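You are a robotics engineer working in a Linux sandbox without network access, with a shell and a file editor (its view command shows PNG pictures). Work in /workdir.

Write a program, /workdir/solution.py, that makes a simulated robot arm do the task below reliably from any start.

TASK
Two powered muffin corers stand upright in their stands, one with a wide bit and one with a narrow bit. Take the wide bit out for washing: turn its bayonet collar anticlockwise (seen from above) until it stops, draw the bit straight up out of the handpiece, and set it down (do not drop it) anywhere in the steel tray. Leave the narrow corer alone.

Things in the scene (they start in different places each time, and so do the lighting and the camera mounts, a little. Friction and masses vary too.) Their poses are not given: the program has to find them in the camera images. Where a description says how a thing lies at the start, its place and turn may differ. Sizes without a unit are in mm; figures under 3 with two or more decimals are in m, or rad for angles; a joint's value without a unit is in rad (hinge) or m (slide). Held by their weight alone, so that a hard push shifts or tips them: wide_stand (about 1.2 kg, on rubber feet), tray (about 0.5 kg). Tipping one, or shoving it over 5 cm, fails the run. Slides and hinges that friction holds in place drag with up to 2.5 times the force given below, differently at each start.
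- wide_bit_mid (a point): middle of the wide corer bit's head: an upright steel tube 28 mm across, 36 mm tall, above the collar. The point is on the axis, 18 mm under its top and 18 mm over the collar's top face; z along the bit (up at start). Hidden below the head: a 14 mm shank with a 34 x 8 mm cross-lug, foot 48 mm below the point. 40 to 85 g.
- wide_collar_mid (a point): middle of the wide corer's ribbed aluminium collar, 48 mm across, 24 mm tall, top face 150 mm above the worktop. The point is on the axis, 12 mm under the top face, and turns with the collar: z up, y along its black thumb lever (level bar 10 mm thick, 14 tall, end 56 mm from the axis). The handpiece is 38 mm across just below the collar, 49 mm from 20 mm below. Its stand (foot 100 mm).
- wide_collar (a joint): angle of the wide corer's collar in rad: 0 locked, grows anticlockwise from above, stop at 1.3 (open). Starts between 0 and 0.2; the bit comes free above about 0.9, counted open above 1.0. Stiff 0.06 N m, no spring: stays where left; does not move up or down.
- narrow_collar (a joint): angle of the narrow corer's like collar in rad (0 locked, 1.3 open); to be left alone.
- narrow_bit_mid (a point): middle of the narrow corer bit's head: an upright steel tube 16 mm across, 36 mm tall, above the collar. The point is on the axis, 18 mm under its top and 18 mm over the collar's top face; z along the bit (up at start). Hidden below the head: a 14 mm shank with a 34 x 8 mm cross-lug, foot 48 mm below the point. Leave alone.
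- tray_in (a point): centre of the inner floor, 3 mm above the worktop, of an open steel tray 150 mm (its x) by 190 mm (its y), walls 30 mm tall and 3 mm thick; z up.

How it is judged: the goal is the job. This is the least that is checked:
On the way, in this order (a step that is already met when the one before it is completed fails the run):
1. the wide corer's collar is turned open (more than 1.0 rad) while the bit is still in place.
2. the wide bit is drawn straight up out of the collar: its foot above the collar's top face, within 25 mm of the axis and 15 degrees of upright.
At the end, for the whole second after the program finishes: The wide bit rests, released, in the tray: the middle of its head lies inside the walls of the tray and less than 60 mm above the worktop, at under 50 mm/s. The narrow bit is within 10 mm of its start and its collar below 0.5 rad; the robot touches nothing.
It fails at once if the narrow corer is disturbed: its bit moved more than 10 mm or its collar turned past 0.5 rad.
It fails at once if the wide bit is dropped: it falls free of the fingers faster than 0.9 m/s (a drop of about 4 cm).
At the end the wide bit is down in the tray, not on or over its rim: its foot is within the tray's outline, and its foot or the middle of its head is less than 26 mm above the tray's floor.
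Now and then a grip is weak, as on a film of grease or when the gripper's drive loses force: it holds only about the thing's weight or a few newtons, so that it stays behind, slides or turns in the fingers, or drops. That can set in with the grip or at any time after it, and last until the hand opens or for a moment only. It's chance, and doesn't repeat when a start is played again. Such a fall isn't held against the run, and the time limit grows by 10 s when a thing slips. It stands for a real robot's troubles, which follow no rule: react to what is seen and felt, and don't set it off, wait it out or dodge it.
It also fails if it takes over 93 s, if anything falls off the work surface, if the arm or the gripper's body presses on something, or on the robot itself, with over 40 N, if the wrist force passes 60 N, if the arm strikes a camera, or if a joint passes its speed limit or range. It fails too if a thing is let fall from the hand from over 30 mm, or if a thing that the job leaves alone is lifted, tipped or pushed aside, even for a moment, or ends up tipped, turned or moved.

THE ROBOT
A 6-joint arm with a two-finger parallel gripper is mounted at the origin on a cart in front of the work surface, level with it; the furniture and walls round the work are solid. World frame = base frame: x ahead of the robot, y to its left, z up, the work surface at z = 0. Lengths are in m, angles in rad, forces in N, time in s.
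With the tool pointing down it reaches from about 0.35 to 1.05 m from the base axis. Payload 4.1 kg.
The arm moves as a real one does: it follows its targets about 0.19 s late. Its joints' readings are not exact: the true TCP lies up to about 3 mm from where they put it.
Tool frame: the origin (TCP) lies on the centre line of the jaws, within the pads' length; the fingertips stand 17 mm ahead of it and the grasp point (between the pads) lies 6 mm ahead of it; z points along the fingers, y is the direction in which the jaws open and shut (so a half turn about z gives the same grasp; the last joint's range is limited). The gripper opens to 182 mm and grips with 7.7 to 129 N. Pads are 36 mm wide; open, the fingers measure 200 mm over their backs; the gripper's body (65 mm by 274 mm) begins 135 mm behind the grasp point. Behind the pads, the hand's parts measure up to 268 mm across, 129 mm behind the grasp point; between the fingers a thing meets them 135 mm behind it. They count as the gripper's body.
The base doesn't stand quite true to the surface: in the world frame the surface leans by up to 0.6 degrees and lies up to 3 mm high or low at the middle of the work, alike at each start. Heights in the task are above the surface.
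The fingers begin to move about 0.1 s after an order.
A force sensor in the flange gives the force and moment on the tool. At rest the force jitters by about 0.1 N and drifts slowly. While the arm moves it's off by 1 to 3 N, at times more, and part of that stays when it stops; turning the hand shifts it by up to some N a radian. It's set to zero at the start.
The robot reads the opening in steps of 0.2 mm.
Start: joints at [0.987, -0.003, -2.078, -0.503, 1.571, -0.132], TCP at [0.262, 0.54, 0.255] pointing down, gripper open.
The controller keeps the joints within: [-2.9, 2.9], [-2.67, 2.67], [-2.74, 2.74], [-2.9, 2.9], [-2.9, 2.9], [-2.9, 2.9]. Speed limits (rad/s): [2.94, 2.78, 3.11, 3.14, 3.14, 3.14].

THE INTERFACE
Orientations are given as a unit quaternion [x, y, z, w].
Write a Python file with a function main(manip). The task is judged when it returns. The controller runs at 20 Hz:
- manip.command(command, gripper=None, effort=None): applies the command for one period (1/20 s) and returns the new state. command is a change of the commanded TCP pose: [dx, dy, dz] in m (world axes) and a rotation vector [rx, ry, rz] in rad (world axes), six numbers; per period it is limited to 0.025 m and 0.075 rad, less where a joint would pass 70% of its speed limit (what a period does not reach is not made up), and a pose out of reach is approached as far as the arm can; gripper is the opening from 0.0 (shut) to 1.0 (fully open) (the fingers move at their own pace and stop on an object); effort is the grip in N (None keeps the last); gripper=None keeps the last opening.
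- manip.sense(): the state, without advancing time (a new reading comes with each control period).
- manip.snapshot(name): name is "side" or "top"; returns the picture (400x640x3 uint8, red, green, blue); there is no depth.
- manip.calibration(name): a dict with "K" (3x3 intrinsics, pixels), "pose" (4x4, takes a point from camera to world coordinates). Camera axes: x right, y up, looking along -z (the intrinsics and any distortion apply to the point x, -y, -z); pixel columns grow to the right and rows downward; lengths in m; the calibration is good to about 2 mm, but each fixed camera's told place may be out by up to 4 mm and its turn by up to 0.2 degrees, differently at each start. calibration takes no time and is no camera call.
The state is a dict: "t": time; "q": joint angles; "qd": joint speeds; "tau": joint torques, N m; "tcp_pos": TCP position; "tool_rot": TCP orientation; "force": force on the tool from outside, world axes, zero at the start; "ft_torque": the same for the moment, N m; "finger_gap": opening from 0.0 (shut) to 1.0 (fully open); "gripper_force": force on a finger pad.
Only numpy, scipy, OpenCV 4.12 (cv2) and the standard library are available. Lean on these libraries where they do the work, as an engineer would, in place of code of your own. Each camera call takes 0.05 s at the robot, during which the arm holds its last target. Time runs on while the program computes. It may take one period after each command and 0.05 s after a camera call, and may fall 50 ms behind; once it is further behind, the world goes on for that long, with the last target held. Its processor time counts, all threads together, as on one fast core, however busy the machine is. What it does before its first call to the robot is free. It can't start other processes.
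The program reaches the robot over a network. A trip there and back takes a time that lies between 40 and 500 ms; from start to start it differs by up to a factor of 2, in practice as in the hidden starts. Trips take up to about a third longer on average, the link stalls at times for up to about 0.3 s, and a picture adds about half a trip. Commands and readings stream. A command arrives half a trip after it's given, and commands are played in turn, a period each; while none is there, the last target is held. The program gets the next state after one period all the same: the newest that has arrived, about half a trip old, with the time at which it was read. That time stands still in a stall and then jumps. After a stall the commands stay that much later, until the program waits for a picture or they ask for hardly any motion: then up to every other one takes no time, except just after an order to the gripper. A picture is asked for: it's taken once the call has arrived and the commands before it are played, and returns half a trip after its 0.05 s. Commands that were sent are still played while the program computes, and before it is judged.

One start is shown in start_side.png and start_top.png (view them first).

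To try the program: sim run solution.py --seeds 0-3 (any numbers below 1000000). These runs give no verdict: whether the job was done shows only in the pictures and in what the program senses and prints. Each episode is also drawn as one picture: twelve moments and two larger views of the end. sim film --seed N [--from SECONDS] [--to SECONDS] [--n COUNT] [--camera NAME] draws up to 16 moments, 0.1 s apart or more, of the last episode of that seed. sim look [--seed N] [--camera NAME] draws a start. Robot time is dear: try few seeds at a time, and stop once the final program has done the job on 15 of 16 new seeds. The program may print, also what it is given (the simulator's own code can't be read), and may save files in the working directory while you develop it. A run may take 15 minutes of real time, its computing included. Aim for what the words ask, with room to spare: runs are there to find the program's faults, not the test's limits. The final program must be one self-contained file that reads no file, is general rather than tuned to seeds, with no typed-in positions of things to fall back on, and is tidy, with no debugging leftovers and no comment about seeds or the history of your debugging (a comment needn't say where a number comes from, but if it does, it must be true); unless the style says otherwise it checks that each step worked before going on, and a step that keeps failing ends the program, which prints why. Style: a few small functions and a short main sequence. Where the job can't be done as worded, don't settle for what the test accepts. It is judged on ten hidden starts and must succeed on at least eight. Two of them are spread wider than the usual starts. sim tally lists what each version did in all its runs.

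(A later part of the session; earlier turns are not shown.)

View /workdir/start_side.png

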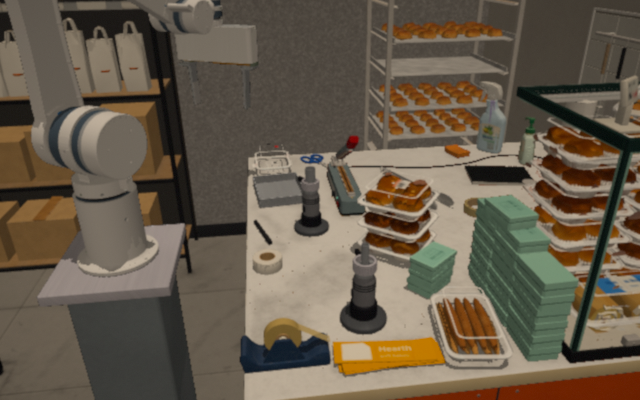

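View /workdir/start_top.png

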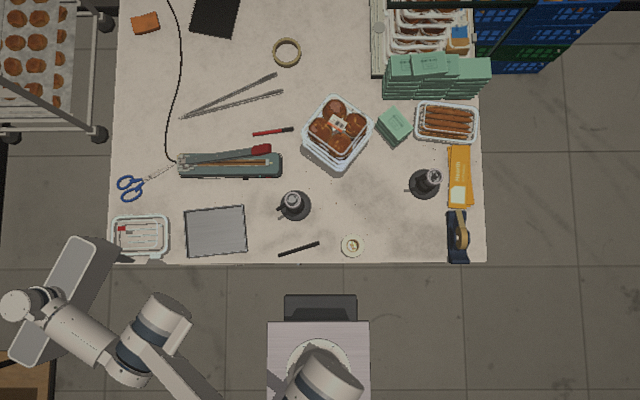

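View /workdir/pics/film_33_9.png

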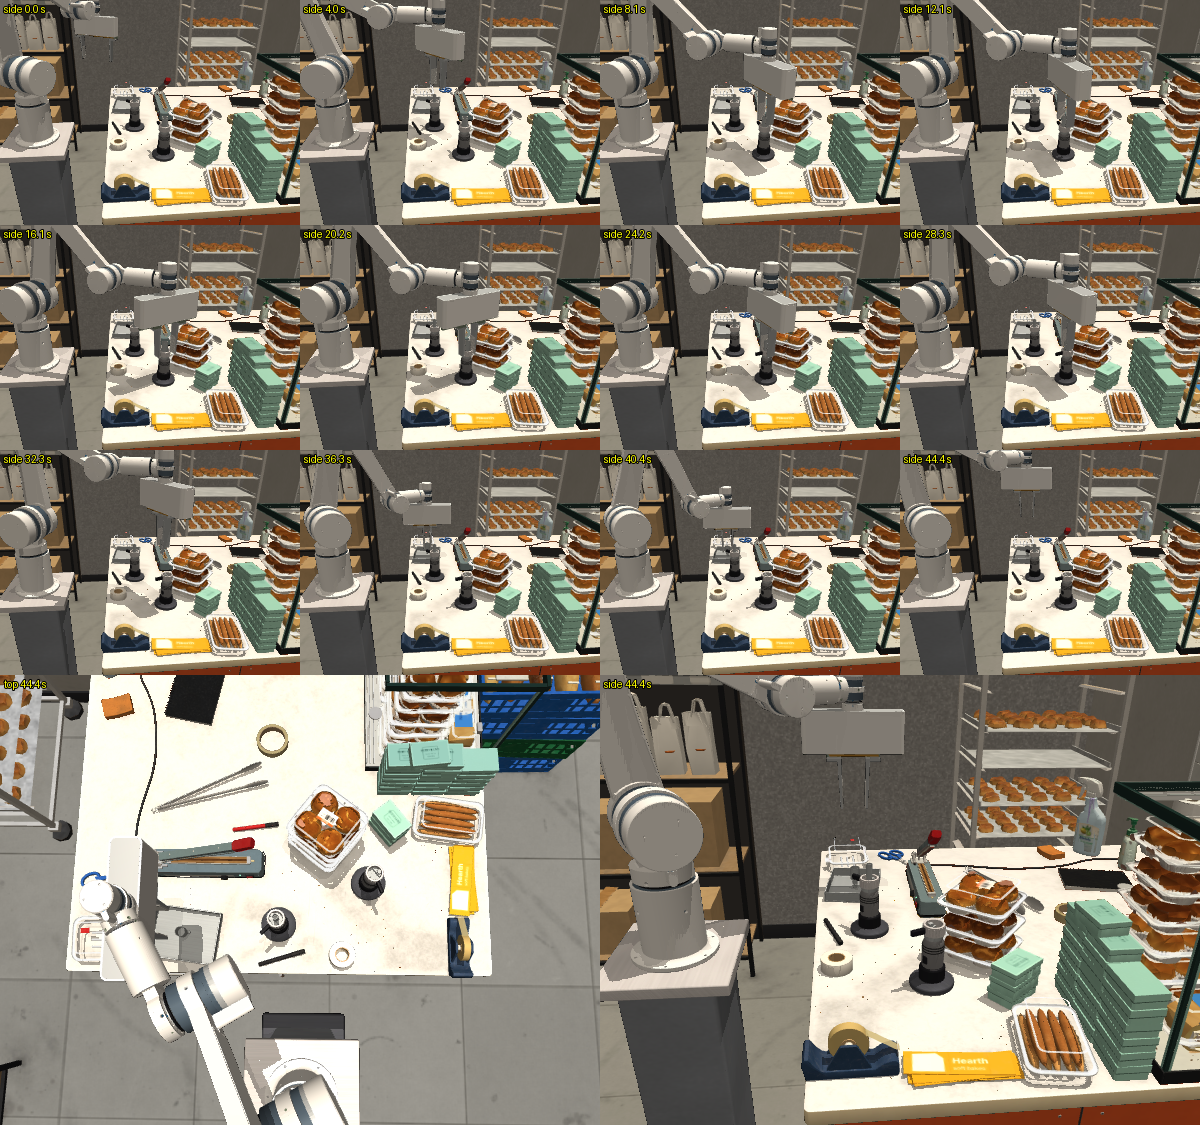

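```bash
cd /workdir; cat > head.py <<'E'
"""Unlock the wide muffin corer's collar, draw its bit out and stand it in the tray.

The two cameras find the things to within some millimetres; the fingers then feel for the
corer's axis, so that turning the collar does not push its stand about.
"""
from itertools import product
from types import SimpleNamespace

import cv2
import numpy as np
from scipy import ndimage
from scipy.spatial.transform import Rotation

# The things (m, rad). R is a radius, Z a height above the worktop.
FOOT_R = 0.050
COLLAR_R, COLLAR_Z, COLLAR_TOP, LEVER_R = 0.024, 0.138, 0.150, 0.056
WIDE_R, NARROW_R, HEAD_Z = 0.014, 0.008, 0.168
HEAD_HALF, SHANK_R, BIT_HALF = 0.018, 0.007, 0.033
TRAY_HALF, TRAY_FLOOR, TRAY_RIM = np.array([0.075, 0.095]), 0.003, 0.030
LEAST_TURN, FULL_TURN = 1.1, 1.3

# The robot (m, s). GRASP, TIP and HAND are measured from the TCP along the fingers.
PERIOD, FULL_GAP, SENSOR_TO_TCP = 0.05, 0.182, 0.29
GRASP, TIP, HAND = 0.006, 0.017, -0.123
HAND_HALF, PAD_HALF, FINGER_THICKNESS = (0.033, 0.137), 0.018, 0.009

# How the job is done (m, N, N m).
TRAVEL_Z, HEAD_GRIP_Z, COLLAR_GRIP_Z = 0.28, HEAD_Z + GRASP, COLLAR_Z + GRASP
LIGHT_GRIP, FIRM_GRIP = 8.0, 25.0
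STOP_TORQUE, STUCK_FORCE, LANDING_FORCE = 0.19, 7.0, 4.5
ATTEMPTS = 4

E
cat > tail.py <<'E'


def survey(manip):
    """Where the corers, the wide one's lever and the tray are."""
    top, side = View(manip, "top"), View(manip, "side")
    narrow, wide = sorted(find_corers(top), key=lambda c: wideness(side, axis_from_side(side, c)))
    tray, tray_turn = find_tray(top)
    return SimpleNamespace(top=top, side=side, narrow=narrow, tray=tray, tray_turn=tray_turn,
                           wide=(wide + axis_from_side(side, wide)) / 2, wide_seen=wide,
                           lever=find_lever(top, side, wide), turned=0.0)


def outside_tray(scene, points):
    """How far the points lie outside the tray's walls (negative inside)."""
    local = (points - scene.tray) @ heading(scene.tray_turn + np.array([0, np.pi / 2])).T
    return (np.abs(local) - TRAY_HALF).max(-1)


def changes(before, after):
    """Picture of what has changed, from 0 to 1."""
    ratio = cv2.GaussianBlur(np.log((after.image + 20) / (before.image + 20)), (0, 0), 0.6)
    return np.clip((np.abs(ratio - np.median(ratio)).mean(-1) - 0.04) / 0.1, 0, 1)


def bit_fit(view, changed, middles, along):
    """How well a bit at each of the middles, its head towards `along`, covers the changes."""
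    sight = view.eye - middles[0, 0]
    flank = np.cross(along, sight) / np.linalg.norm(np.cross(along, sight))
    spine = np.linspace(-0.9, 0.9, 11)[:, None] * BIT_HALF
    radius = np.where(spine > BIT_HALF - 2 * HEAD_HALF, WIDE_R, SHANK_R)
    inside = [spine * along + s * radius * flank for s in (-0.8, 0, 0.8)]
    around = [spine * along + s * (radius + 0.007) * flank for s in (-1, 1)]
    around += [s * (BIT_HALF + 0.008) * along + spine[3:8] * flank for s in (-1, 1)]
    inside, around = (view.colour(middles + np.vstack(p), changed).mean(1) for p in (inside, around))
    return inside - 0.6 * around


def find_fallen_bit(manip, scene):
    """Middle and direction of the loose bit, from what has changed since the survey."""
    top, side = View(manip, "top"), View(manip, "side")
    top_changed, side_changed = changes(scene.top, top), changes(scene.side, side)
    side_shift = axis_from_side(scene.side, scene.wide_seen) - scene.wide_seen
    grid, reach = reach_grid(WIDE_R, 0.004)
    blobs = cv2.GaussianBlur(top.colour(grid, top_changed), (0, 0), 3.5) * reach
    found = []
    for _ in range(4):
        spot = grid[peak(blobs)]
        blobs[np.linalg.norm(grid - spot, axis=-1) < 0.04] = 0
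        for along in [UP, *heading(np.arange(24) * np.pi / 12)]:
            middles = level_grid(at_height(spot, BIT_HALF if along[2] else WIDE_R), 0.027, 0.003)
            middles = middles.reshape(-1, 1, 3)
            fit = (bit_fit(top, top_changed, middles, along) * (0.7 if along[2] else 1)
                   + 0.7 * bit_fit(side, side_changed, middles + side_shift, along))
            found.append((fit.max(), middles[np.argmax(fit), 0], along))
    fit, middle, along = max(found, key=lambda f: f[0])
    if fit < 0.55:
        raise Failure("the bit slipped from the fingers and cannot be seen")
    return middle, along


# ---------------------------------------------------------------- motion

def tool_rotation(yaw, tilt=0.0):
    """Tool pointing down, its x axis at the yaw, then tilted about the line of the jaws."""
    return Rotation.from_euler("xyz", [np.pi, tilt, yaw])


class Arm:
    """Keeps track of the commanded pose and streams moves to the robot."""

    def __init__(self, manip):
        self.manip, self.state = manip, manip.sense()
        self.pos, self.rot = np.array(self.state["tcp_pos"]), Rotation.from_quat(self.state["tool_rot"])
        self.yaw, self.tilt = self.rot.as_euler("xyz")[2], 0.0
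        self.home = self.pos, self.yaw
        self.wrist_zero = self.yaw + self.state["q"][5] - np.arctan2(self.pos[1], self.pos[0])
        self.opening, self.effort = self.gap(), LIGHT_GRIP

    def gap(self):
        return self.state["finger_gap"] * FULL_GAP

    def empty(self):
        return self.gap() < 0.005

    def turn_lag(self):
        """How far the tool, as last read, is turned from its commanded orientation."""
        return (Rotation.from_quat(self.state["tool_rot"]) * self.rot.inv()).magnitude()

    def side_force(self, rest_torque):
        """Level force on the fingers, from the moment, which is far less noisy than the force."""
        return np.cross(UP, self.state["ft_torque"] - rest_torque) / SENSOR_TO_TCP

    def easy_yaw(self, pos, yaw):
        """Of the yaws that give the same grasp, the one nearest the middle of the last joint."""
        middle = self.wrist_zero + np.arctan2(pos[1], pos[0])
        return middle + wrap(yaw - middle, np.pi)

    def step(self, shift=np.zeros(3), turn=0.0, lean=0.0):
        self.pos, self.yaw, self.tilt = self.pos + shift, self.yaw + turn, self.tilt + lean
        before, self.rot = self.rot, tool_rotation(self.yaw, self.tilt)
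        command = np.r_[shift, (self.rot * before.inv()).as_rotvec()]
        self.state = self.manip.command(command, self.opening / FULL_GAP, self.effort)
        return self.state

    def mean(self, key):
        return np.mean([self.step()[key] for _ in range(4)], 0)

    def wait(self, until, seconds=2.0):
        for _ in range(round(seconds / PERIOD)):
            self.step()
            if until():
                return True
        return False

    def settle(self):
        if not self.wait(lambda: np.linalg.norm(self.state["tcp_pos"] - self.pos) < 0.003
                         and self.turn_lag() < 0.01 and np.abs(self.state["qd"]).max() < 0.01, 4):
            raise Failure("the arm does not reach its target")

    def move(self, pos, yaw=None, tilt=None, speed=0.25, until=lambda: False):
        """Eases along a straight line; returns False if `until` cut the move short."""
        shift = pos - self.pos
        turn = 0.0 if yaw is None else yaw - self.yaw
        lean = 0.0 if tilt is None else tilt - self.tilt
        seconds = max(np.linalg.norm(shift) / speed, np.hypot(turn, lean) / 0.9, 0.4)
        u = np.linspace(0, 1, int(seconds / PERIOD) + 2)
        for share in np.diff(u * u * (3 - 2 * u)):
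            self.step(share * shift, share * turn, share * lean)
            if until():
                return False
        return True

    def creep(self, z, speed, until):
        """Goes straight up or down at an even speed; returns False if `until` cut that short."""
        distance = z - self.pos[2]
        count = int(abs(distance) / (speed * PERIOD)) + 1
        for _ in range(count):
            self.step(distance / count * UP)
            if until():
                return False
        return True

    def travel(self, pos, yaw, tilt=0.0, until=lambda: False):
        """Rises clear of everything, then crosses to above a place."""
        return (self.move(at_height(self.pos, TRAVEL_Z), speed=0.18, until=until)
                and self.move(at_height(pos, TRAVEL_Z), yaw, tilt, until=until))

    def open(self, gap):
        self.opening = gap
        if not self.wait(lambda: abs(self.gap() - gap) < 0.003, 3):
            raise Failure("the fingers do not open")

    def grip(self, width, effort):
        """Closes, slowly near the expected width; returns whether anything is held."""
        self.effort = effort
        for self.opening in np.arange(width + 0.008, width - 0.004, -0.0015):
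            self.step()
        self.opening = 0.0
        self.wait(lambda: self.empty() or self.state["gripper_force"] > 0.8 * effort, 1.6)
        return not self.empty()


# ---------------------------------------------------------------- the job

def centre_jaws(arm, width):
    """Closes until a pad touches a round thing, then centres the jaws on it."""
    arm.opening = width + 0.022
    arm.settle()
    rest, jaws = arm.mean("ft_torque"), arm.rot.apply([0, 1, 0])
    gap = arm.gap()
    while arm.state["gripper_force"] < 0.3:
        gap = arm.gap()
        if gap < width - 0.004:
            raise Failure(f"the fingers find nothing {width * 1000:.0f} mm wide where it was seen")
        arm.opening = max(arm.opening - 0.0004, width - 0.005)
        arm.step()
    offset = max((gap + arm.gap()) / 2 - width, 0) / 2 * np.sign(arm.side_force(rest) @ jaws)
    arm.opening = 2 * COLLAR_R + 0.026
    arm.move(arm.pos + offset * jaws)


def reach_collar(arm, scene):
    """Centres on the bit along the lever, then on the collar across the lever."""
    yaw = arm.easy_yaw(scene.wide, scene.lever + np.pi / 4) - np.pi / 4
    arm.opening = 2 * COLLAR_R + 0.026
    arm.travel(scene.wide, yaw + np.pi / 2)
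    arm.move(at_height(arm.pos, HEAD_GRIP_Z + 0.002), speed=0.12)
    centre_jaws(arm, 2 * WIDE_R)
    arm.move(arm.pos, yaw)
    arm.move(at_height(arm.pos, COLLAR_GRIP_Z), speed=0.06)
    centre_jaws(arm, 2 * COLLAR_R)
    arm.settle()


def turn_collar(arm, scene):
    """Turns the collar anticlockwise, yielding sideways; returns whether its stop was felt."""
    rest, start = arm.mean("ft_torque"), arm.yaw
    if not arm.grip(2 * COLLAR_R, FIRM_GRIP):
        raise Failure("the fingers closed without meeting the collar")
    stopped = False
    while not stopped and arm.yaw - start < FULL_TURN + 0.15:
        speed = 0.5 if scene.turned + arm.yaw - start < LEAST_TURN - 0.05 else 0.12
        arm.step(np.clip(arm.side_force(rest), -4, 4) * 0.0003 * PERIOD, speed * PERIOD)
        stopped = rest[2] - arm.state["ft_torque"][2] > STOP_TORQUE
    arm.open(2 * COLLAR_R + 0.016)
    scene.turned += arm.yaw - start
    scene.lever += arm.yaw - start
    scene.wide = at_height(arm.pos, 0)
    return stopped and scene.turned > LEAST_TURN


def open_collar(arm, scene):
    for _ in range(ATTEMPTS):
        reach_collar(arm, scene)
        if turn_collar(arm, scene):
            return
        print("The collar's stop was not felt: taking hold again.")
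    raise Failure("the collar does not reach its stop")


def draw_bit(arm, scene):
    """Draws the bit straight up; returns False if it has slipped and left the handpiece."""
    for _ in range(ATTEMPTS):
        arm.open(2 * COLLAR_R + 0.016)
        arm.move(at_height(scene.wide, HEAD_GRIP_Z), speed=0.06)
        arm.settle()
        rest = arm.mean("force")[2]
        if not arm.grip(2 * WIDE_R, FIRM_GRIP):
            return False

        def trouble():
            return arm.empty() or rest - arm.state["force"][2] > STUCK_FORCE

        if arm.creep(HEAD_GRIP_Z + 0.012, 0.015, trouble) and arm.creep(HEAD_GRIP_Z + 0.07, 0.04, trouble):
            return True
        if arm.empty():
            print("The bit stayed behind: taking hold again.")
        else:
            print("The bit is stuck: turning the collar again.")
            arm.move(at_height(arm.pos, HEAD_GRIP_Z), speed=0.02)
            arm.settle()
            arm.open(2 * COLLAR_R + 0.016)
            open_collar(arm, scene)
    raise Failure("the bit does not come out")


def clearance(scene, pos, rot, gap):
    """Least room (m) that the hand and fingers leave to the corers and the tray's walls,
    and the share of the hand that is over colourful things of unknown height."""
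    spread = np.linspace(-1, 1, 15)
    hand = pos + rot.apply(list(product(HAND_HALF[0] * spread, HAND_HALF[1] * spread, [HAND])))
    backs = np.outer([-1, 1], [gap / 2, gap / 2 + FINGER_THICKNESS]).ravel()
    tips = pos + rot.apply(list(product(PAD_HALF * spread, backs, [TIP])))
    room = [(outside_tray(scene, tips) * np.sign(outside_tray(scene, pos))).min()]
    for axis in (scene.wide, scene.narrow):
        to_hand, to_tips = (np.linalg.norm((p - axis)[:, :2], axis=1) for p in (hand, tips))
        radius = np.where(hand[:, 2] < COLLAR_TOP, LEVER_R, COLLAR_R)
        room += [(to_hand - radius).min(), to_tips.min() - FOOT_R]
    beyond = hand.mean(0) + 1.25 * (hand - hand.mean(0))
    colour = scene.top.colour(beyond[None])[0]
    return min(room), np.mean(np.ptp(colour, axis=1) > 0.22 * colour.max(1) + 5)


def roomiest(scene, options):
    """Of (penalty, TCP, yaw, tilt, gap) options, the one that keeps best clear of everything."""
    rated = []
    for penalty, pos, yaw, tilt, gap in options:
        room, clutter = clearance(scene, pos, tool_rotation(yaw, tilt), gap)
        if room > 0:
            rated.append((min(room, 0.025) - 0.2 * clutter - penalty, (pos, yaw, tilt, gap)))
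    if not rated:
        raise Failure("there is no room for the hand where it has to go")
    return max(rated, key=lambda r: r[0])[1]


def set_down(arm, scene, height):
    """Carries the bit, which hangs `height` below the TCP, to the tray and lowers it until it
    is felt to land. Returns False if it was lost on the way."""
    gap = arm.gap() + 0.024
    spots = level_grid(at_height(scene.tray, TRAY_FLOOR + height), 0.02, 0.02).reshape(-1, 3)
    pos, yaw, tilt, _ = roomiest(scene, [
        (0.2 * np.linalg.norm((spot - scene.tray)[:2]) + 0.001 * abs(turn), spot, arm.yaw + turn, arm.tilt, gap)
        for spot in spots
        for turn in arm.easy_yaw(spot, np.arange(12) * np.pi / 12) - arm.yaw])
    # The approach stops high enough for a bit that has slid down to the fingertips.
    if not (arm.travel(pos, yaw, tilt, arm.empty) and arm.move(pos + 0.036 * UP, speed=0.15, until=arm.empty)):
        return False
    arm.settle()
    rest = arm.mean("force")[2]
    arm.effort = LIGHT_GRIP  # lets the bit slide in the fingers rather than press hard on the tray

    def landed_or_lost():
        return arm.empty() or arm.state["force"][2] - rest > LANDING_FORCE

    lowest = TRAY_FLOOR + TIP + PAD_HALF * abs(tilt) - 0.003
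    if (arm.creep(pos[2] + 0.006, 0.02, landed_or_lost) and arm.creep(lowest, 0.005, landed_or_lost)
            and not arm.wait(landed_or_lost, 1)):
        raise Failure("the tray's floor was not felt")
    if arm.empty():
        return False
    arm.move(np.array(arm.state["tcp_pos"]) * UP + at_height(arm.pos, 0))
    arm.open(gap)
    arm.move(at_height(arm.pos, TRAVEL_Z), speed=0.15)
    return True


def pick_up(arm, scene, middle, along):
    """Grips the fallen bit across its head or end to end; returns the TCP's height."""
    middle = middle + scene.wide - scene.wide_seen
    head = middle + 0.008 * along
    if along[2]:
        grasps = [(0, head, yaw, 2 * WIDE_R + 0.01) for yaw in np.arange(4) * np.pi / 4]
    else:
        yaw = np.arctan2(along[1], along[0])
        grasps = [(0, head, yaw, 2 * WIDE_R), (0.012, middle, yaw + np.pi / 2, 2 * BIT_HALF)]
    options = []
    for (penalty, point, yaw, width), skew, tilt, spare in product(
            grasps, (0, -0.25, 0.25), (0, -0.3, 0.3), (0.036, 0.018)):
        yaw = arm.easy_yaw(point, yaw + skew)
        pos = point + (0.003 + 0.015 * abs(tilt)) * UP - tool_rotation(yaw, tilt).apply(GRASP * UP)
        options.append((penalty + 0.03 * (abs(skew) + abs(tilt)) - 0.6 * spare, pos, yaw, tilt, width + spare))
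    pos, yaw, tilt, arm.opening = roomiest(scene, options)
    arm.travel(pos, yaw, tilt)
    arm.move(pos + 0.04 * UP, speed=0.18)
    arm.settle()
    rest = arm.mean("force")[2]
    if not arm.creep(pos[2], 0.02, lambda: arm.state["force"][2] - rest > LANDING_FORCE):
        arm.step((arm.state["tcp_pos"][2] + 0.002 - arm.pos[2]) * UP)
    arm.settle()
    arm.grip(arm.opening - 0.008, FIRM_GRIP)
    return arm.pos[2]


def deliver_bit(arm, scene):
    """Brings the bit to the tray, fetching it again if it slips from the fingers."""
    hang = HEAD_GRIP_Z - (HEAD_Z + HEAD_HALF - 2 * BIT_HALF)
    draw_bit(arm, scene)
    for _ in range(ATTEMPTS):
        if not arm.empty() and set_down(arm, scene, hang):
            return
        print("The bit slipped from the fingers: looking for it.")
        arm.opening = FULL_GAP
        arm.travel(*arm.home)
        arm.move(*arm.home)
        arm.settle()
        if still_in_corer(arm.manip, scene):
            arm.opening = 2 * COLLAR_R + 0.016
            arm.travel(scene.wide, arm.easy_yaw(scene.wide, scene.lever))
            draw_bit(arm, scene)
            continue
        middle, along = find_fallen_bit(arm.manip, scene)
        if outside_tray(scene, middle + np.outer([-0.7, 0.7], BIT_HALF * along)).max() < 0:
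            print("It fell into the tray.")
            return
        hang = pick_up(arm, scene, middle, along)
    raise Failure("the bit keeps slipping from the fingers")


def main(manip):
    try:
        scene = survey(manip)
        arm = Arm(manip)
        open_collar(arm, scene)
        deliver_bit(arm, scene)
        print("The wide bit is in the tray.")
    except Failure as failure:
        print(f"Stopped: {failure}.")
E
python3 - <<'E'
v=open('vis.py').read(); t=open('tail.py').read()
t=t.replace('''def bit_fit(''','''def still_in_corer(manip, scene):
    """Whether the side picture shows the wide bit's head above its collar as before."""
    side = View(manip, "side")
    axis = axis_from_side(side, scene.wide_seen)
    head = (axis + np.arange(0.156, 0.185, 0.003)[:, None, None] * UP
            + np.linspace(-0.008, 0.008, 5)[:, None] * side.across(axis))
    return side.colour(head, changes(scene.side, side)).mean() < 0.15


def bit_fit(''')
open('solution.py','w').write(open('head.py').read()+v[v.index('UP = '):]+t)
E
cat > dev.py <<'E'


# ---- development harness: logs every state, saves pictures, can inject a fault
import pickle, sys
_main=main
class Spy:
    def __init__(s,m): s.m=m; s.log=[]; s.pics=[]; s.fired=None; s.n=0
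    def sense(s): return s.m.sense()
    def calibration(s,n): return s.m.calibration(n)
    def snapshot(s,n):
        im=s.m.snapshot(n); s.pics.append((n,im)); return im
    def command(s,c,g,e):
        f=sys._getframe(1); arm=f.f_locals['self']; names=[]
        while f: names.append(f.f_code.co_name); f=f.f_back
        ph=next((n for n in names if n in('centre_jaws','reach_collar','turn_collar','draw_bit','set_down','pick_up','deliver_bit')),'')
        g=FAULT(s,arm,ph,names,g)
        st=s.m.command(c,g,e); s.log.append((ph,names[1],arm.pos,arm.yaw,arm.opening,dict(st))); return st
def main(manip):
    s=Spy(manip)
    try: _main(s)
    finally:
        key=int(abs(manip.calibration('top')['pose'][0][3])*1e7)%100000
        print('KEY',key)
        pickle.dump(dict(log=s.log,pics=s.pics,ctop=manip.calibration('top'),cside=manip.calibration('side')),open(f'/workdir/data/r{key}.pkl','wb'))
def FAULT(s,arm,ph,names,g): return g
E
cat > go.sh <<'E'
#!/bin/bash
cd /workdir; cat solution.py dev.py $2 > e1.py; sim run e1.py --seeds $1 > run.log; cat run.log
awk '/^seed [0-9]+:/{s=$2+0} /KEY/{system("mv data/r"$2".pkl data/run"s".pkl")}' run.log
E
cat > show.py <<'E'
import pickle,sys,numpy as np
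from scipy.spatial.transform import Rotation as R
np.set_printoptions(suppress=True,linewidth=200)
L=pickle.load(open(f'data/run{sys.argv[1]}.pkl','rb'))['log']
for i,(ph,fn,p,y,o,s) in enumerate(L):
    if ph in sys.argv[2].split(',') and i%int(sys.argv[3])==0:
        print('%.2f %s %s cy %.3f y %.3f'%(s['t'],ph[:6],fn[:6],y,R.from_quat(s['tool_rot']).as_euler('xyz')[2]),(p*1e3).round(1),'z %.1f gap %.1f gf %.1f'%(s['tcp_pos'][2]*1e3,s['finger_gap']*182,s['gripper_force']),s['force'].round(1),s['ft_torque'].round(3))
E
chmod +x go.sh; ./go.sh 0-2; python3 show.py 0 turn_collar,draw_bit 3;  python3 show.py 1 turn_collar 3; python3 show.py 2 turn_collar 3
```

```text
seed 0: ran (58.26 s, 0.54 s of it while the program computed)
  peaks (forces smoothed over 0.04 s; joint_speed as a share of its limit): {'wrist_N': 22.38, 'joint_speed': 0.42}
  printed:
    The collar's stop was not felt: taking hold again.
    The wide bit is in the tray.
    KEY 22051
seed 1: ran (43.35 s, 0.49 s of it while the program computed)
  peaks (forces smoothed over 0.04 s; joint_speed as a share of its limit): {'wrist_N': 18.69, 'joint_speed': 0.42}
  printed:
    The wide bit is in the tray.
    KEY 44726
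seed 2: stopped at 93.01 s: out of time (93.01 s, 0.53 s of it while the program computed)
  peaks (forces smoothed over 0.04 s; joint_speed as a share of its limit): {'wrist_N': 31.37, 'joint_speed': 0.42}
  printed:
    The collar's stop was not felt: taking hold again.
    The collar's stop was not felt: taking hold again.
seed 0 drawn, picture: /workdir/pics/film_36_0.png
seed 1 drawn, picture: /workdir/pics/film_36_1.png
seed 2 drawn, picture: /workdir/pics/film_36_2.png
3 run
16.29 turn_c mean cy -2.025 y -2.025 [559.5  45.3 144. ] z 143.9 gap 71.9 gf 0.0 [ -2.9 -10.6  -0.2] [-0.338  0.1   -0.098]
16.40 turn_c grip cy -2.025 y -2.025 [559.5  45.3 144. ] z 143.9 gap 73.7 gf 0.0 [ -3.  -10.7  -0.1] [-0.345  0.094 -0.092]
16.60 turn_c grip cy -2.025 y -2.025 [559.5  45.3 144. ] z 143.9 gap 73.9 gf 0.0 [ -2.7 -10.7   0.4] [-0.342  0.089 -0.092]
16.77 turn_c grip cy -2.025 y -2.025 [559.5  45.3 144. ] z 143.9 gap 73.9 gf 0.0 [ -2.9 -10.8  -0. ] [-0.341  0.088 -0.1  ]
16.92 turn_c wait cy -2.025 y -2.026 [559.5  45.3 144. ] z 143.9 gap 55.9 gf 0.0 [ -2.8 -10.5   0.3] [-0.339  0.084 -0.096]
17.02 turn_c wait cy -2.025 y -2.026 [559.5  45.3 144. ] z 143.9 gap 51.5 gf 0.0 [ -2.8 -10.7   0.2] [-0.344  0.089 -0.099]
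17.16 turn_c wait cy -2.025 y -2.026 [559.5  45.3 144. ] z 143.9 gap 47.5 gf 2.8 [-8.6 -8.3  5.9] [ 0.281  1.748 -0.116]
17.35 turn_c turn_c cy -1.975 y -2.026 [559.4  45.3 144. ] z 143.9 gap 46.6 gf 25.0 [-8.6 -8.3  6.6] [ 0.39   1.909 -0.136]
17.48 turn_c turn_c cy -1.900 y -2.026 [559.2  45.5 144. ] z 143.9 gap 46.6 gf 25.0 [-8.8 -7.8  6.8] [ 0.382  1.911 -0.144]
17.65 turn_c turn_c cy -1.825 y -2.026 [559.1  45.6 144. ] z 143.9 gap 46.6 gf 25.0 [-8.8 -8.5  6.5] [ 0.379  1.912 -0.139]
17.82 turn_c turn_c cy -1.750 y -2.008 [558.9  45.7 144. ] z 143.9 gap 46.6 gf 25.0 [-8.2 -8.5  7. ] [ 0.383  1.933 -0.166]
17.96 turn_c turn_c cy -1.675 y -1.954 [558.7  45.8 144. ] z 143.9 gap 46.6 gf 25.0 [-8.3 -8.6  7.6] [ 0.357  1.987 -0.172]
18.11 turn_c turn_c cy -1.600 y -1.883 [558.5  45.9 144. ] z 143.9 gap 46.6 gf 25.0 [-8.2 -8.7  7.5] [ 0.37   2.078 -0.178]
18.27 turn_c turn_c cy -1.525 y -1.805 [558.3  46.  144. ] z 143.9 gap 46.6 gf 25.0 [-8.  -8.9  7.7] [ 0.357  2.175 -0.168]
18.38 turn_c turn_c cy -1.450 y -1.751 [558.2  46.1 144. ] z 143.9 gap 46.6 gf 25.0 [-7.9 -8.5  9.4] [ 0.344  2.234 -0.176]
18.57 turn_c turn_c cy -1.375 y -1.655 [558.   46.2 144. ] z 143.8 gap 46.6 gf 25.0 [-9.6 -8.  16.8] [ 0.428  2.843 -0.172]
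18.69 turn_c turn_c cy -1.300 y -1.593 [557.8  46.3 144. ] z 143.8 gap 46.6 gf 25.0 [-10.1  -8.3  17.4] [ 0.399  3.025 -0.176]
18.88 turn_c turn_c cy -1.225 y -1.501 [557.6  46.4 144. ] z 143.8 gap 46.6 gf 25.0 [-9.  -8.6 17.8] [ 0.317  3.04  -0.173]
19.02 turn_c turn_c cy -1.150 y -1.431 [557.4  46.6 144. ] z 143.8 gap 46.6 gf 25.0 [-5.8 -8.6 13.5] [ 0.442  2.003 -0.174]
19.18 turn_c turn_c cy -1.075 y -1.352 [557.3  46.7 144. ] z 143.8 gap 46.6 gf 25.0 [-4.7 -6.5 12.6] [ 0.549  1.539 -0.168]
19.31 turn_c turn_c cy -1.000 y -1.285 [557.1  46.8 144. ] z 143.8 gap 46.6 gf 25.0 [-3.4 -7.2 11.2] [ 0.613  1.14  -0.171]
19.43 turn_c turn_c cy -0.944 y -1.223 [556.9  47.  144. ] z 143.8 gap 46.6 gf 25.0 [-2.4 -6.5 11. ] [ 0.574  1.15  -0.171]
19.61 turn_c turn_c cy -0.926 y -1.135 [556.8  47.1 144. ] z 143.8 gap 46.6 gf 25.0 [ 0.  -5.6  8.6] [ 0.66   0.679 -0.161]
19.77 turn_c turn_c cy -0.908 y -1.052 [556.7  47.3 144. ] z 143.8 gap 46.6 gf 25.0 [ 1.2 -6.   7.5] [ 0.696  0.249 -0.173]
19.91 turn_c turn_c cy -0.890 y -0.991 [556.7  47.4 144. ] z 143.8 gap 46.6 gf 25.0 [ 3.1 -5.9  6.4] [ 0.714 -0.153 -0.156]
20.02 turn_c turn_c cy -0.872 y -0.960 [556.7  47.6 144. ] z 143.8 gap 46.6 gf 25.0 [ 4.3 -5.4  5.2] [ 0.713 -0.495 -0.154]
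20.22 turn_c turn_c cy -0.854 y -0.927 [556.9  47.7 144. ] z 143.9 gap 46.6 gf 25.0 [ 6.5 -7.  -1.4] [ 0.369 -1.216 -0.128]
20.37 turn_c turn_c cy -0.836 y -0.907 [557.1  47.8 144. ] z 143.9 gap 46.6 gf 25.0 [ 5.2 -9.  -4.1] [-0.051 -0.767 -0.172]
20.52 turn_c turn_c cy -0.818 y -0.886 [557.2  47.8 144. ] z 143.9 gap 46.6 gf 25.0 [ 3.3 -9.7 -9.2] [-0.439 -0.12  -0.131]
20.68 turn_c turn_c cy -0.800 y -0.864 [557.2  47.8 144. ] z 144.0 gap 46.6 gf 25.0 [  4.6  -9.4 -11.2] [-0.465 -0.312 -0.122]
20.82 turn_c turn_c cy -0.782 y -0.846 [557.3  47.7 144. ] z 143.9 gap 46.6 gf 25.0 [  3.7  -9.5 -10.2] [-0.401 -0.257 -0.125]
20.97 turn_c turn_c cy -0.764 y -0.829 [557.4  47.7 144. ] z 143.9 gap 46.6 gf 25.0 [  3.8  -9.1 -10.9] [-0.359 -0.207 -0.13 ]
21.12 turn_c turn_c cy -0.746 y -0.809 [557.4  47.7 144. ] z 143.9 gap 46.6 gf 25.0 [  3.6  -8.9 -10.5] [-0.361 -0.204 -0.118]
21.22 turn_c turn_c cy -0.728 y -0.798 [557.4  47.7 144. ] z 143.9 gap 46.6 gf 25.0 [ 4.5 -9.  -9.8] [-0.347 -0.215 -0.115]
21.38 turn_c turn_c cy -0.710 y -0.779 [557.5  47.7 144. ] z 143.9 gap 46.6 gf 25.0 [ 3.7 -8.5 -9.6] [-0.337 -0.209 -0.127]
21.57 turn_c turn_c cy -0.692 y -0.756 [557.5  47.7 144. ] z 144.0 gap 46.6 gf 25.0 [  4.5  -6.9 -11.1] [-0.068 -0.227 -0.1  ]
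21.69 turn_c turn_c cy -0.674 y -0.741 [557.6  47.8 144. ] z 143.9 gap 46.6 gf 25.0 [ 4.9 -7.2 -5.9] [-0.016 -0.537 -0.156]
21.87 turn_c turn_c cy -0.656 y -0.720 [557.7  47.8 144. ] z 143.9 gap 46.6 gf 25.0 [ 4.9 -8.3 -9.5] [-0.28  -0.424 -0.132]
22.01 turn_c turn_c cy -0.638 y -0.703 [557.8  47.8 144. ] z 144.2 gap 46.6 gf 25.0 [  3.7  -7.4 -12.5] [-0.196 -0.064 -0.078]
22.15 turn_c turn_c cy -0.620 y -0.686 [557.8  47.9 144. ] z 144.5 gap 46.6 gf 25.0 [  3.7  -7.5 -13.1] [-0.214 -0.11  -0.088]
22.15 turn_c turn_c cy -0.602 y -0.686 [557.8  47.9 144. ] z 144.5 gap 46.6 gf 25.0 [  3.7  -7.5 -13.1] [-0.214 -0.11  -0.088]
22.43 turn_c turn_c cy -0.584 y -0.652 [557.9  47.9 144. ] z 145.0 gap 46.6 gf 25.0 [  4.5  -6.9 -12.5] [-0.231 -0.137 -0.076]
22.58 turn_c wait cy -0.572 y -0.641 [557.9  47.9 144. ] z 145.1 gap 46.6 gf 25.0 [  4.3  -7.5 -12.8] [-0.252 -0.132 -0.082]
22.76 turn_c wait cy -0.572 y -0.626 [557.9  47.9 144. ] z 145.2 gap 46.6 gf 25.0 [  3.8  -7.3 -12.7] [-0.242 -0.136 -0.082]
22.90 turn_c wait cy -0.572 y -0.610 [557.9  47.9 144. ] z 145.2 gap 46.6 gf 25.0 [  4.3  -6.9 -12.7] [-0.216 -0.129 -0.077]
23.07 turn_c wait cy -0.572 y -0.590 [557.9  47.9 144. ] z 145.2 gap 46.6 gf 25.0 [  3.8  -8.  -12.4] [-0.245 -0.122 -0.082]
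23.21 turn_c wait cy -0.572 y -0.577 [557.9  47.9 144. ] z 145.9 gap 55.2 gf 0.0 [ 3.9 -6.9 -0. ] [-0.236 -0.132 -0.074]
38.98 turn_c mean cy -0.572 y -0.571 [558.3  47.6 144. ] z 144.2 gap 72.6 gf 0.0 [ 4.5 -7.2  0.6] [-0.218 -0.154 -0.085]
39.12 turn_c grip cy -0.572 y -0.571 [558.3  47.6 144. ] z 144.2 gap 73.9 gf 0.0 [ 4.4 -7.1  0.7] [-0.22  -0.149 -0.085]
39.21 turn_c grip cy -0.572 y -0.571 [558.3  47.6 144. ] z 144.2 gap 73.9 gf 0.0 [ 4.6 -7.2  1. ] [-0.218 -0.153 -0.08 ]
39.34 turn_c grip cy -0.572 y -0.571 [558.3  47.6 144. ] z 144.2 gap 73.9 gf 0.0 [ 4.8 -7.3  0.9] [-0.215 -0.151 -0.083]
39.55 turn_c wait cy -0.572 y -0.571 [558.3  47.6 144. ] z 144.2 gap 57.3 gf 0.0 [ 4.6 -7.3  0.6] [-0.215 -0.148 -0.083]
39.73 turn_c wait cy -0.572 y -0.571 [558.3  47.6 144. ] z 144.2 gap 49.8 gf 0.0 [ 4.8 -7.1  0.7] [-0.216 -0.155 -0.08 ]
39.86 turn_c wait cy -0.572 y -0.571 [558.3  47.6 144. ] z 144.2 gap 46.6 gf 25.0 [ 4.1 -7.4  1.2] [-0.353 -0.026 -0.141]
40.02 turn_c turn_c cy -0.554 y -0.571 [558.3  47.6 144. ] z 144.2 gap 46.6 gf 25.0 [ 3.9 -7.6  0.8] [-0.346 -0.028 -0.139]
40.17 turn_c turn_c cy -0.536 y -0.571 [558.3  47.6 144. ] z 144.2 gap 46.6 gf 25.0 [ 4.5 -7.2  1.1] [-0.351 -0.028 -0.139]
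40.28 turn_c turn_c cy -0.518 y -0.571 [558.3  47.5 144. ] z 144.2 gap 46.6 gf 25.0 [ 4.1 -7.2  1.1] [-0.345 -0.03  -0.14 ]
40.47 turn_c turn_c cy -0.500 y -0.563 [558.3  47.5 144. ] z 144.2 gap 46.6 gf 25.0 [ 4.2 -6.8  0.8] [-0.355  0.002 -0.151]
40.58 turn_c turn_c cy -0.482 y -0.550 [558.2  47.5 144. ] z 144.2 gap 46.6 gf 25.0 [ 4.4 -7.   0.9] [-0.381  0.016 -0.142]
40.77 turn_c turn_c cy -0.464 y -0.526 [558.2  47.5 144. ] z 144.2 gap 46.6 gf 25.0 [ 3.2 -7.5  0.5] [-0.441  0.074 -0.141]
40.90 turn_c turn_c cy -0.446 y -0.509 [558.2  47.4 144. ] z 144.2 gap 46.6 gf 25.0 [ 3.2 -7.6  1. ] [-0.475  0.111 -0.137]
40.99 turn_c turn_c cy -0.428 y -0.498 [558.1  47.4 144. ] z 144.2 gap 46.6 gf 25.0 [ 3.1 -7.9  0.7] [-0.513  0.126 -0.15 ]
41.17 turn_c turn_c cy -0.410 y -0.476 [558.1  47.3 144. ] z 144.2 gap 46.6 gf 25.0 [ 3.9 -7.6  0.5] [-0.577  0.13  -0.146]
41.37 turn_c turn_c cy -0.392 y -0.453 [558.   47.3 144. ] z 144.2 gap 46.6 gf 25.0 [ 3.5 -7.8 -0.1] [-0.63   0.169 -0.151]
41.48 turn_c turn_c cy -0.374 y -0.438 [558.   47.2 144. ] z 144.2 gap 46.6 gf 25.0 [ 3.5 -7.   0.3] [-0.645  0.197 -0.144]
41.62 turn_c wait cy -0.362 y -0.423 [557.9  47.2 144. ] z 144.2 gap 46.6 gf 25.0 [ 4.2 -6.7 -0.4] [-0.358 -0.066 -0.288]
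41.77 turn_c wait cy -0.362 y -0.403 [557.9  47.2 144. ] z 144.2 gap 46.6 gf 25.0 [ 4.2 -6.3 -0.2] [-0.238 -0.124 -0.286]
41.97 turn_c wait cy -0.362 y -0.380 [557.9  47.2 144. ] z 144.2 gap 46.6 gf 25.0 [ 4.8 -6.7  0.1] [-0.231 -0.145 -0.284]
42.09 turn_c wait cy -0.362 y -0.366 [557.9  47.2 144. ] z 144.3 gap 50.8 gf 0.0 [ 4.8 -6.2 -0.7] [-0.197 -0.151 -0.073]
42.27 draw_b wait cy -0.362 y -0.361 [557.9  47.2 144. ] z 144.4 gap 63.5 gf 0.0 [ 4.8 -6.1 -0.4] [-0.201 -0.141 -0.07 ]
42.42 draw_b move cy -0.362 y -0.360 [557.9  47.2 150.5] z 144.4 gap 64.0 gf 0.0 [ 4.3 -6.5 -0.7] [-0.196 -0.134 -0.078]
42.55 draw_b move cy -0.362 y -0.360 [557.9  47.2 163.4] z 144.4 gap 64.0 gf 0.0 [ 4.6 -6.3 -0.2] [-0.204 -0.142 -0.074]
42.72 draw_b move cy -0.362 y -0.360 [557.9  47.2 173.2] z 144.4 gap 64.0 gf 0.0 [ 4.6 -6.2 -0.5] [-0.201 -0.141 -0.07 ]
42.85 draw_b wait cy -0.362 y -0.360 [557.9  47.2 174. ] z 145.9 gap 64.0 gf 0.0 [ 5.3 -5.8 -0.3] [-0.181 -0.194 -0.071]
42.97 draw_b wait cy -0.362 y -0.360 [557.9  47.2 174. ] z 151.1 gap 64.0 gf 0.0 [ 3.9 -5.1 -1.6] [-0.184 -0.077 -0.062]
43.17 draw_b wait cy -0.362 y -0.360 [557.9  47.2 174. ] z 170.5 gap 64.0 gf 0.0 [ 5.2 -5.4  0.2] [-0.179 -0.148 -0.065]
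43.33 draw_b wait cy -0.362 y -0.362 [557.9  47.2 174. ] z 175.1 gap 64.0 gf 0.0 [ 4.8 -5.7 -0.3] [-0.169 -0.137 -0.069]
43.39 draw_b wait cy -0.362 y -0.362 [557.9  47.2 174. ] z 174.7 gap 64.0 gf 0.0 [ 4.3 -5.6 -1. ] [-0.171 -0.12  -0.068]
43.57 draw_b mean cy -0.362 y -0.362 [557.9  47.2 174. ] z 174.4 gap 64.0 gf 0.0 [ 4.2 -5.8 -0.2] [-0.173 -0.131 -0.068]
43.75 draw_b mean cy -0.362 y -0.362 [557.9  47.2 174. ] z 174.3 gap 64.0 gf 0.0 [ 3.6 -5.5 -0.6] [-0.167 -0.124 -0.064]
43.88 draw_b grip cy -0.362 y -0.362 [557.9  47.2 174. ] z 174.5 gap 64.0 gf 0.0 [ 4.4 -6.1 -0.5] [-0.186 -0.109 -0.068]
44.07 draw_b grip cy -0.362 y -0.362 [557.9  47.2 174. ] z 175.2 gap 64.0 gf 0.0 [ 4.7 -6.2 -0.4] [-0.204 -0.134 -0.071]
44.14 draw_b grip cy -0.362 y -0.362 [557.9  47.2 174. ] z 175.2 gap 64.0 gf 0.0 [ 4.5 -6.1 -0.1] [-0.204 -0.139 -0.071]
44.34 draw_b wait cy -0.362 y -0.362 [557.9  47.2 174. ] z 175.2 gap 48.7 gf 0.0 [ 4.4 -6.2 -0.3] [-0.195 -0.126 -0.075]
44.51 draw_b wait cy -0.362 y -0.362 [557.9  47.2 174. ] z 175.2 gap 30.6 gf 0.0 [ 4.6 -6.4 -0.6] [-0.202 -0.136 -0.071]
44.62 draw_b wait cy -0.362 y -0.362 [557.9  47.2 174. ] z 175.3 gap 27.4 gf 25.0 [ 5.2 -3.4  5. ] [ 0.921 -0.518 -0.066]
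44.81 draw_b creep cy -0.362 y -0.362 [557.9  47.2 176.3] z 175.3 gap 27.4 gf 25.0 [ 5.5 -2.9  4.8] [ 0.932 -0.527 -0.07 ]
44.97 draw_b creep cy -0.362 y -0.362 [557.9  47.2 178.5] z 175.3 gap 27.4 gf 25.0 [ 5.4 -3.   4.2] [ 0.924 -0.524 -0.075]
45.12 draw_b creep cy -0.362 y -0.362 [557.9  47.2 180.8] z 175.3 gap 27.4 gf 25.0 [ 5.6 -2.8  4.7] [ 0.92  -0.525 -0.066]
45.27 draw_b creep cy -0.362 y -0.362 [557.9  47.2 183. ] z 175.4 gap 27.4 gf 25.0 [ 6.3 -4.6 -2.6] [ 0.435 -0.73  -0.075]
45.42 draw_b creep cy -0.362 y -0.362 [557.9  47.2 185.3] z 176.7 gap 27.4 gf 25.0 [ 5.7 -4.7 -4.8] [ 0.279 -0.634 -0.076]
45.54 draw_b creep cy -0.362 y -0.362 [557.9  47.2 190. ] z 179.0 gap 27.4 gf 25.0 [ 4.5 -3.9 -2.8] [ 0.627 -0.153 -0.07 ]
45.68 draw_b creep cy -0.362 y -0.362 [557.9  47.2 196. ] z 181.9 gap 27.4 gf 25.0 [ 3.9 -5.9 -1.1] [-0.177 -0.137 -0.069]
45.87 draw_b creep cy -0.362 y -0.362 [557.9  47.2 202. ] z 184.5 gap 27.4 gf 25.0 [ 4.5 -5.7 -1.3] [-0.17  -0.122 -0.062]
46.00 draw_b creep cy -0.362 y -0.362 [557.9  47.2 208. ] z 186.6 gap 27.4 gf 25.0 [ 4.3 -5.8 -2. ] [-0.175 -0.118 -0.064]
46.12 draw_b creep cy -0.362 y -0.362 [557.9  47.2 214. ] z 190.7 gap 27.4 gf 25.0 [ 3.9 -6.4 -1.1] [-0.195 -0.126 -0.07 ]
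46.32 draw_b creep cy -0.362 y -0.362 [557.9  47.2 220. ] z 198.7 gap 27.4 gf 25.0 [ 4.3 -6.4 -1.5] [-0.192 -0.126 -0.065]
46.46 draw_b creep cy -0.362 y -0.362 [557.9  47.2 226. ] z 204.2 gap 27.4 gf 25.0 [ 4.8 -5.5 -2.2] [-0.196 -0.129 -0.066]
46.61 draw_b creep cy -0.362 y -0.362 [557.9  47.2 232. ] z 210.1 gap 27.4 gf 25.0 [ 5.  -6.1 -1.4] [-0.185 -0.141 -0.073]
46.77 draw_b creep cy -0.362 y -0.362 [557.9  47.2 238. ] z 216.4 gap 27.4 gf 25.0 [ 4.4 -6.  -0.9] [-0.194 -0.144 -0.074]
46.88 draw_b creep cy -0.362 y -0.362 [557.9  47.2 244. ] z 221.1 gap 27.4 gf 25.0 [ 4.6 -5.1 -1.3] [-0.184 -0.138 -0.068]
18.22 turn_c mean cy -1.082 y -1.082 [ 499.  -300.8  144. ] z 144.7 gap 73.9 gf 0.0 [-5.9  3.3  0.5] [ 0.042  0.038 -0.088]
18.31 turn_c grip cy -1.082 y -1.082 [ 499.  -300.8  144. ] z 144.8 gap 73.9 gf 0.0 [-5.8  2.8  0.1] [ 0.04   0.042 -0.082]
18.46 turn_c grip cy -1.082 y -1.082 [ 499.  -300.8  144. ] z 144.8 gap 73.9 gf 0.0 [-6.1  2.8  0.6] [ 0.043  0.042 -0.09 ]
18.62 turn_c grip cy -1.082 y -1.082 [ 499.  -300.8  144. ] z 144.8 gap 73.9 gf 0.0 [-6.1  2.9 -0. ] [ 0.042  0.043 -0.088]
18.82 turn_c wait cy -1.082 y -1.082 [ 499.  -300.8  144. ] z 144.8 gap 73.9 gf 0.0 [-6.1  3.   0.1] [ 0.045  0.037 -0.091]
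18.97 turn_c wait cy -1.082 y -1.082 [ 499.  -300.8  144. ] z 144.8 gap 67.2 gf 0.0 [-5.9  3.   0.2] [ 0.051  0.044 -0.09 ]
19.12 turn_c wait cy -1.082 y -1.082 [ 499.  -300.8  144. ] z 144.8 gap 52.4 gf 0.0 [-6.3  3.2 -0. ] [ 0.041  0.046 -0.081]
19.27 turn_c wait cy -1.082 y -1.082 [ 499.  -300.8  144. ] z 144.8 gap 48.0 gf 0.0 [-6.2  2.7  0.1] [ 0.048  0.04  -0.081]
19.42 turn_c turn_c cy -1.032 y -1.082 [ 498.9 -300.8  144. ] z 144.8 gap 46.6 gf 25.0 [-8.6  2.2  1.2] [-0.214  0.826  0.   ]
19.55 turn_c turn_c cy -0.957 y -1.082 [ 498.8 -300.8  144. ] z 144.8 gap 46.6 gf 25.0 [-8.6  2.5  1.4] [-0.214  0.834 -0.003]
19.70 turn_c turn_c cy -0.882 y -1.082 [ 498.7 -300.9  144. ] z 144.8 gap 46.6 gf 25.0 [-8.5  2.   1.6] [-0.211  0.829 -0.003]
19.82 turn_c turn_c cy -0.807 y -1.082 [ 498.6 -300.9  144. ] z 144.8 gap 46.6 gf 25.0 [-8.8  2.2  1.4] [-0.215  0.828 -0.002]
20.00 turn_c turn_c cy -0.732 y -1.080 [ 498.5 -300.9  144. ] z 144.8 gap 46.6 gf 25.0 [-8.6  2.4  1.1] [-0.23   0.808 -0.242]
20.17 turn_c turn_c cy -0.657 y -1.029 [ 498.3 -301.   144. ] z 144.8 gap 46.6 gf 25.0 [-8.5  2.8  1.1] [-0.214  0.75  -0.234]
20.32 turn_c turn_c cy -0.582 y -0.960 [ 498.2 -301.   144. ] z 144.8 gap 46.6 gf 25.0 [-8.3  2.2  0.3] [-0.193  0.692 -0.229]
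20.46 turn_c turn_c cy -0.507 y -0.891 [ 498.1 -301.1  144. ] z 144.8 gap 46.6 gf 25.0 [-7.4  1.7  0.4] [-0.183  0.635 -0.223]
20.58 turn_c turn_c cy -0.432 y -0.828 [ 498.  -301.1  144. ] z 144.8 gap 46.6 gf 25.0 [-7.9  0.9  1.2] [-0.174  0.571 -0.212]
20.63 turn_c turn_c cy -0.357 y -0.803 [ 498.  -301.1  144. ] z 144.8 gap 46.6 gf 25.0 [-7.8  0.8  1.1] [-0.167  0.563 -0.225]
20.91 turn_c turn_c cy -0.282 y -0.665 [ 497.9 -301.2  144. ] z 144.8 gap 46.6 gf 25.0 [-5.6  0.5 -2.1] [-0.331 -0.182 -0.204]
21.04 turn_c turn_c cy -0.207 y -0.598 [ 497.9 -301.2  144. ] z 144.9 gap 46.6 gf 25.0 [-4.3 -0.8 -1.2] [-0.554 -0.518 -0.209]
21.22 turn_c turn_c cy -0.132 y -0.512 [ 498.  -301.3  144. ] z 144.8 gap 46.6 gf 25.0 [-2.6  1.8 -0.4] [ 0.21  -0.707 -0.195]
21.38 turn_c turn_c cy -0.057 y -0.433 [ 498.2 -301.3  144. ] z 144.8 gap 46.6 gf 25.0 [-2.7  1.9 -0.2] [ 0.422 -0.75  -0.194]
21.50 turn_c turn_c cy -0.020 y -0.370 [ 498.3 -301.2  144. ] z 144.8 gap 46.6 gf 25.0 [-3.   3.   0.3] [ 0.52  -0.687 -0.178]
21.66 turn_c turn_c cy -0.002 y -0.291 [ 498.4 -301.1  144. ] z 144.8 gap 46.6 gf 25.0 [-2.8  3.1  0.8] [ 0.68  -0.563 -0.177]
21.81 turn_c turn_c cy 0.016 y -0.216 [ 498.5 -301.   144. ] z 144.8 gap 46.6 gf 25.0 [-2.1  3.3  1.6] [ 0.823 -0.609 -0.165]
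21.94 turn_c turn_c cy 0.034 y -0.150 [ 498.6 -300.9  144. ] z 144.8 gap 46.6 gf 25.0 [-3.1  1.3 -0.2] [ 0.391 -0.382 -0.18 ]
22.07 turn_c turn_c cy 0.052 y -0.090 [ 498.6 -300.8  144. ] z 144.8 gap 46.6 gf 25.0 [-1.4  2.   0.6] [ 0.428 -0.404 -0.154]
22.17 turn_c turn_c cy 0.070 y -0.052 [ 498.7 -300.8  144. ] z 144.8 gap 46.6 gf 25.0 [-2.2  2.1  0.4] [ 0.451 -0.405 -0.159]
22.31 turn_c turn_c cy 0.088 y -0.021 [ 498.8 -300.7  144. ] z 144.8 gap 46.6 gf 25.0 [-2.2  1.6  0.2] [ 0.469 -0.406 -0.159]
22.50 turn_c turn_c cy 0.106 y 0.005 [ 498.8 -300.6  144. ] z 144.8 gap 46.6 gf 25.0 [-2.7  1.8  0.9] [ 0.49  -0.413 -0.159]
22.68 turn_c turn_c cy 0.124 y 0.026 [ 498.9 -300.6  144. ] z 144.8 gap 46.6 gf 25.0 [-2.2  2.2  1. ] [ 0.507 -0.408 -0.152]
22.77 turn_c turn_c cy 0.142 y 0.038 [ 499.  -300.5  144. ] z 144.8 gap 46.6 gf 25.0 [-1.4  2.1  0.8] [ 0.505 -0.42  -0.148]
22.93 turn_c turn_c cy 0.160 y 0.056 [ 499.  -300.4  144. ] z 144.8 gap 46.6 gf 25.0 [-1.6  2.2  0.9] [ 0.526 -0.414 -0.145]
23.15 turn_c turn_c cy 0.178 y 0.083 [ 499.1 -300.4  144. ] z 144.8 gap 46.6 gf 25.0 [-2.5  2.1  0.9] [ 0.544 -0.416 -0.145]
23.32 turn_c turn_c cy 0.196 y 0.103 [ 499.2 -300.3  144. ] z 144.8 gap 46.6 gf 25.0 [-2.   1.7  0.6] [ 0.556 -0.421 -0.157]
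23.46 turn_c turn_c cy 0.214 y 0.120 [ 499.3 -300.2  144. ] z 144.8 gap 46.6 gf 25.0 [-1.9  2.2  0.6] [ 0.564 -0.417 -0.156]
23.61 turn_c turn_c cy 0.232 y 0.138 [ 499.3 -300.1  144. ] z 144.8 gap 46.6 gf 25.0 [-1.7  2.2  0.5] [ 0.578 -0.412 -0.142]
23.75 turn_c turn_c cy 0.250 y 0.154 [ 499.4 -300.   144. ] z 144.8 gap 46.6 gf 25.0 [-1.7  2.   0.5] [ 0.587 -0.404 -0.147]
23.88 turn_c turn_c cy 0.268 y 0.169 [ 499.5 -299.9  144. ] z 144.8 gap 46.6 gf 25.0 [-1.5  1.9  0.7] [ 0.592 -0.407 -0.146]
24.02 turn_c turn_c cy 0.286 y 0.187 [ 499.6 -299.8  144. ] z 144.7 gap 46.6 gf 25.0 [-1.2  5.  10. ] [ 1.404 -0.504 -0.136]
24.20 turn_c wait cy 0.298 y 0.207 [ 499.6 -299.7  144. ] z 144.7 gap 46.6 gf 25.0 [-2.3  2.7 13.7] [ 0.856 -0.322 -0.45 ]
24.33 turn_c wait cy 0.298 y 0.223 [ 499.6 -299.7  144. ] z 144.7 gap 46.6 gf 25.0 [-1.5  2.3 13.1] [ 0.831 -0.519 -0.452]
24.49 turn_c wait cy 0.298 y 0.242 [ 499.6 -299.7  144. ] z 144.7 gap 46.6 gf 25.0 [-1.1  2.3 12.4] [ 0.666 -0.458 -0.465]
24.68 turn_c wait cy 0.298 y 0.263 [ 499.6 -299.7  144. ] z 144.7 gap 46.6 gf 25.0 [-1.4  1.7 12.5] [ 0.552 -0.387 -0.466]
24.81 turn_c wait cy 0.298 y 0.279 [ 499.6 -299.7  144. ] z 144.7 gap 46.6 gf 25.0 [-1.3  1.3 13. ] [ 0.485 -0.341 -0.484]
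24.91 turn_c wait cy 0.298 y 0.290 [ 499.6 -299.7  144. ] z 144.5 gap 53.5 gf 0.0 [-1.6 -1.2  2.1] [-0.088 -0.055  0.002]
Traceback (most recent call last):
  File "/workdir/show.py", line 4, in <module>
    L=pickle.load(open(f'data/run{sys.argv[1]}.pkl','rb'))['log']
                  ~~~~^^^^^^^^^^^^^^^^^^^^^^^^^^^^^^^^^^^
FileNotFoundError: [Errno 2] No such file or directory: 'data/run2.pkl'
```

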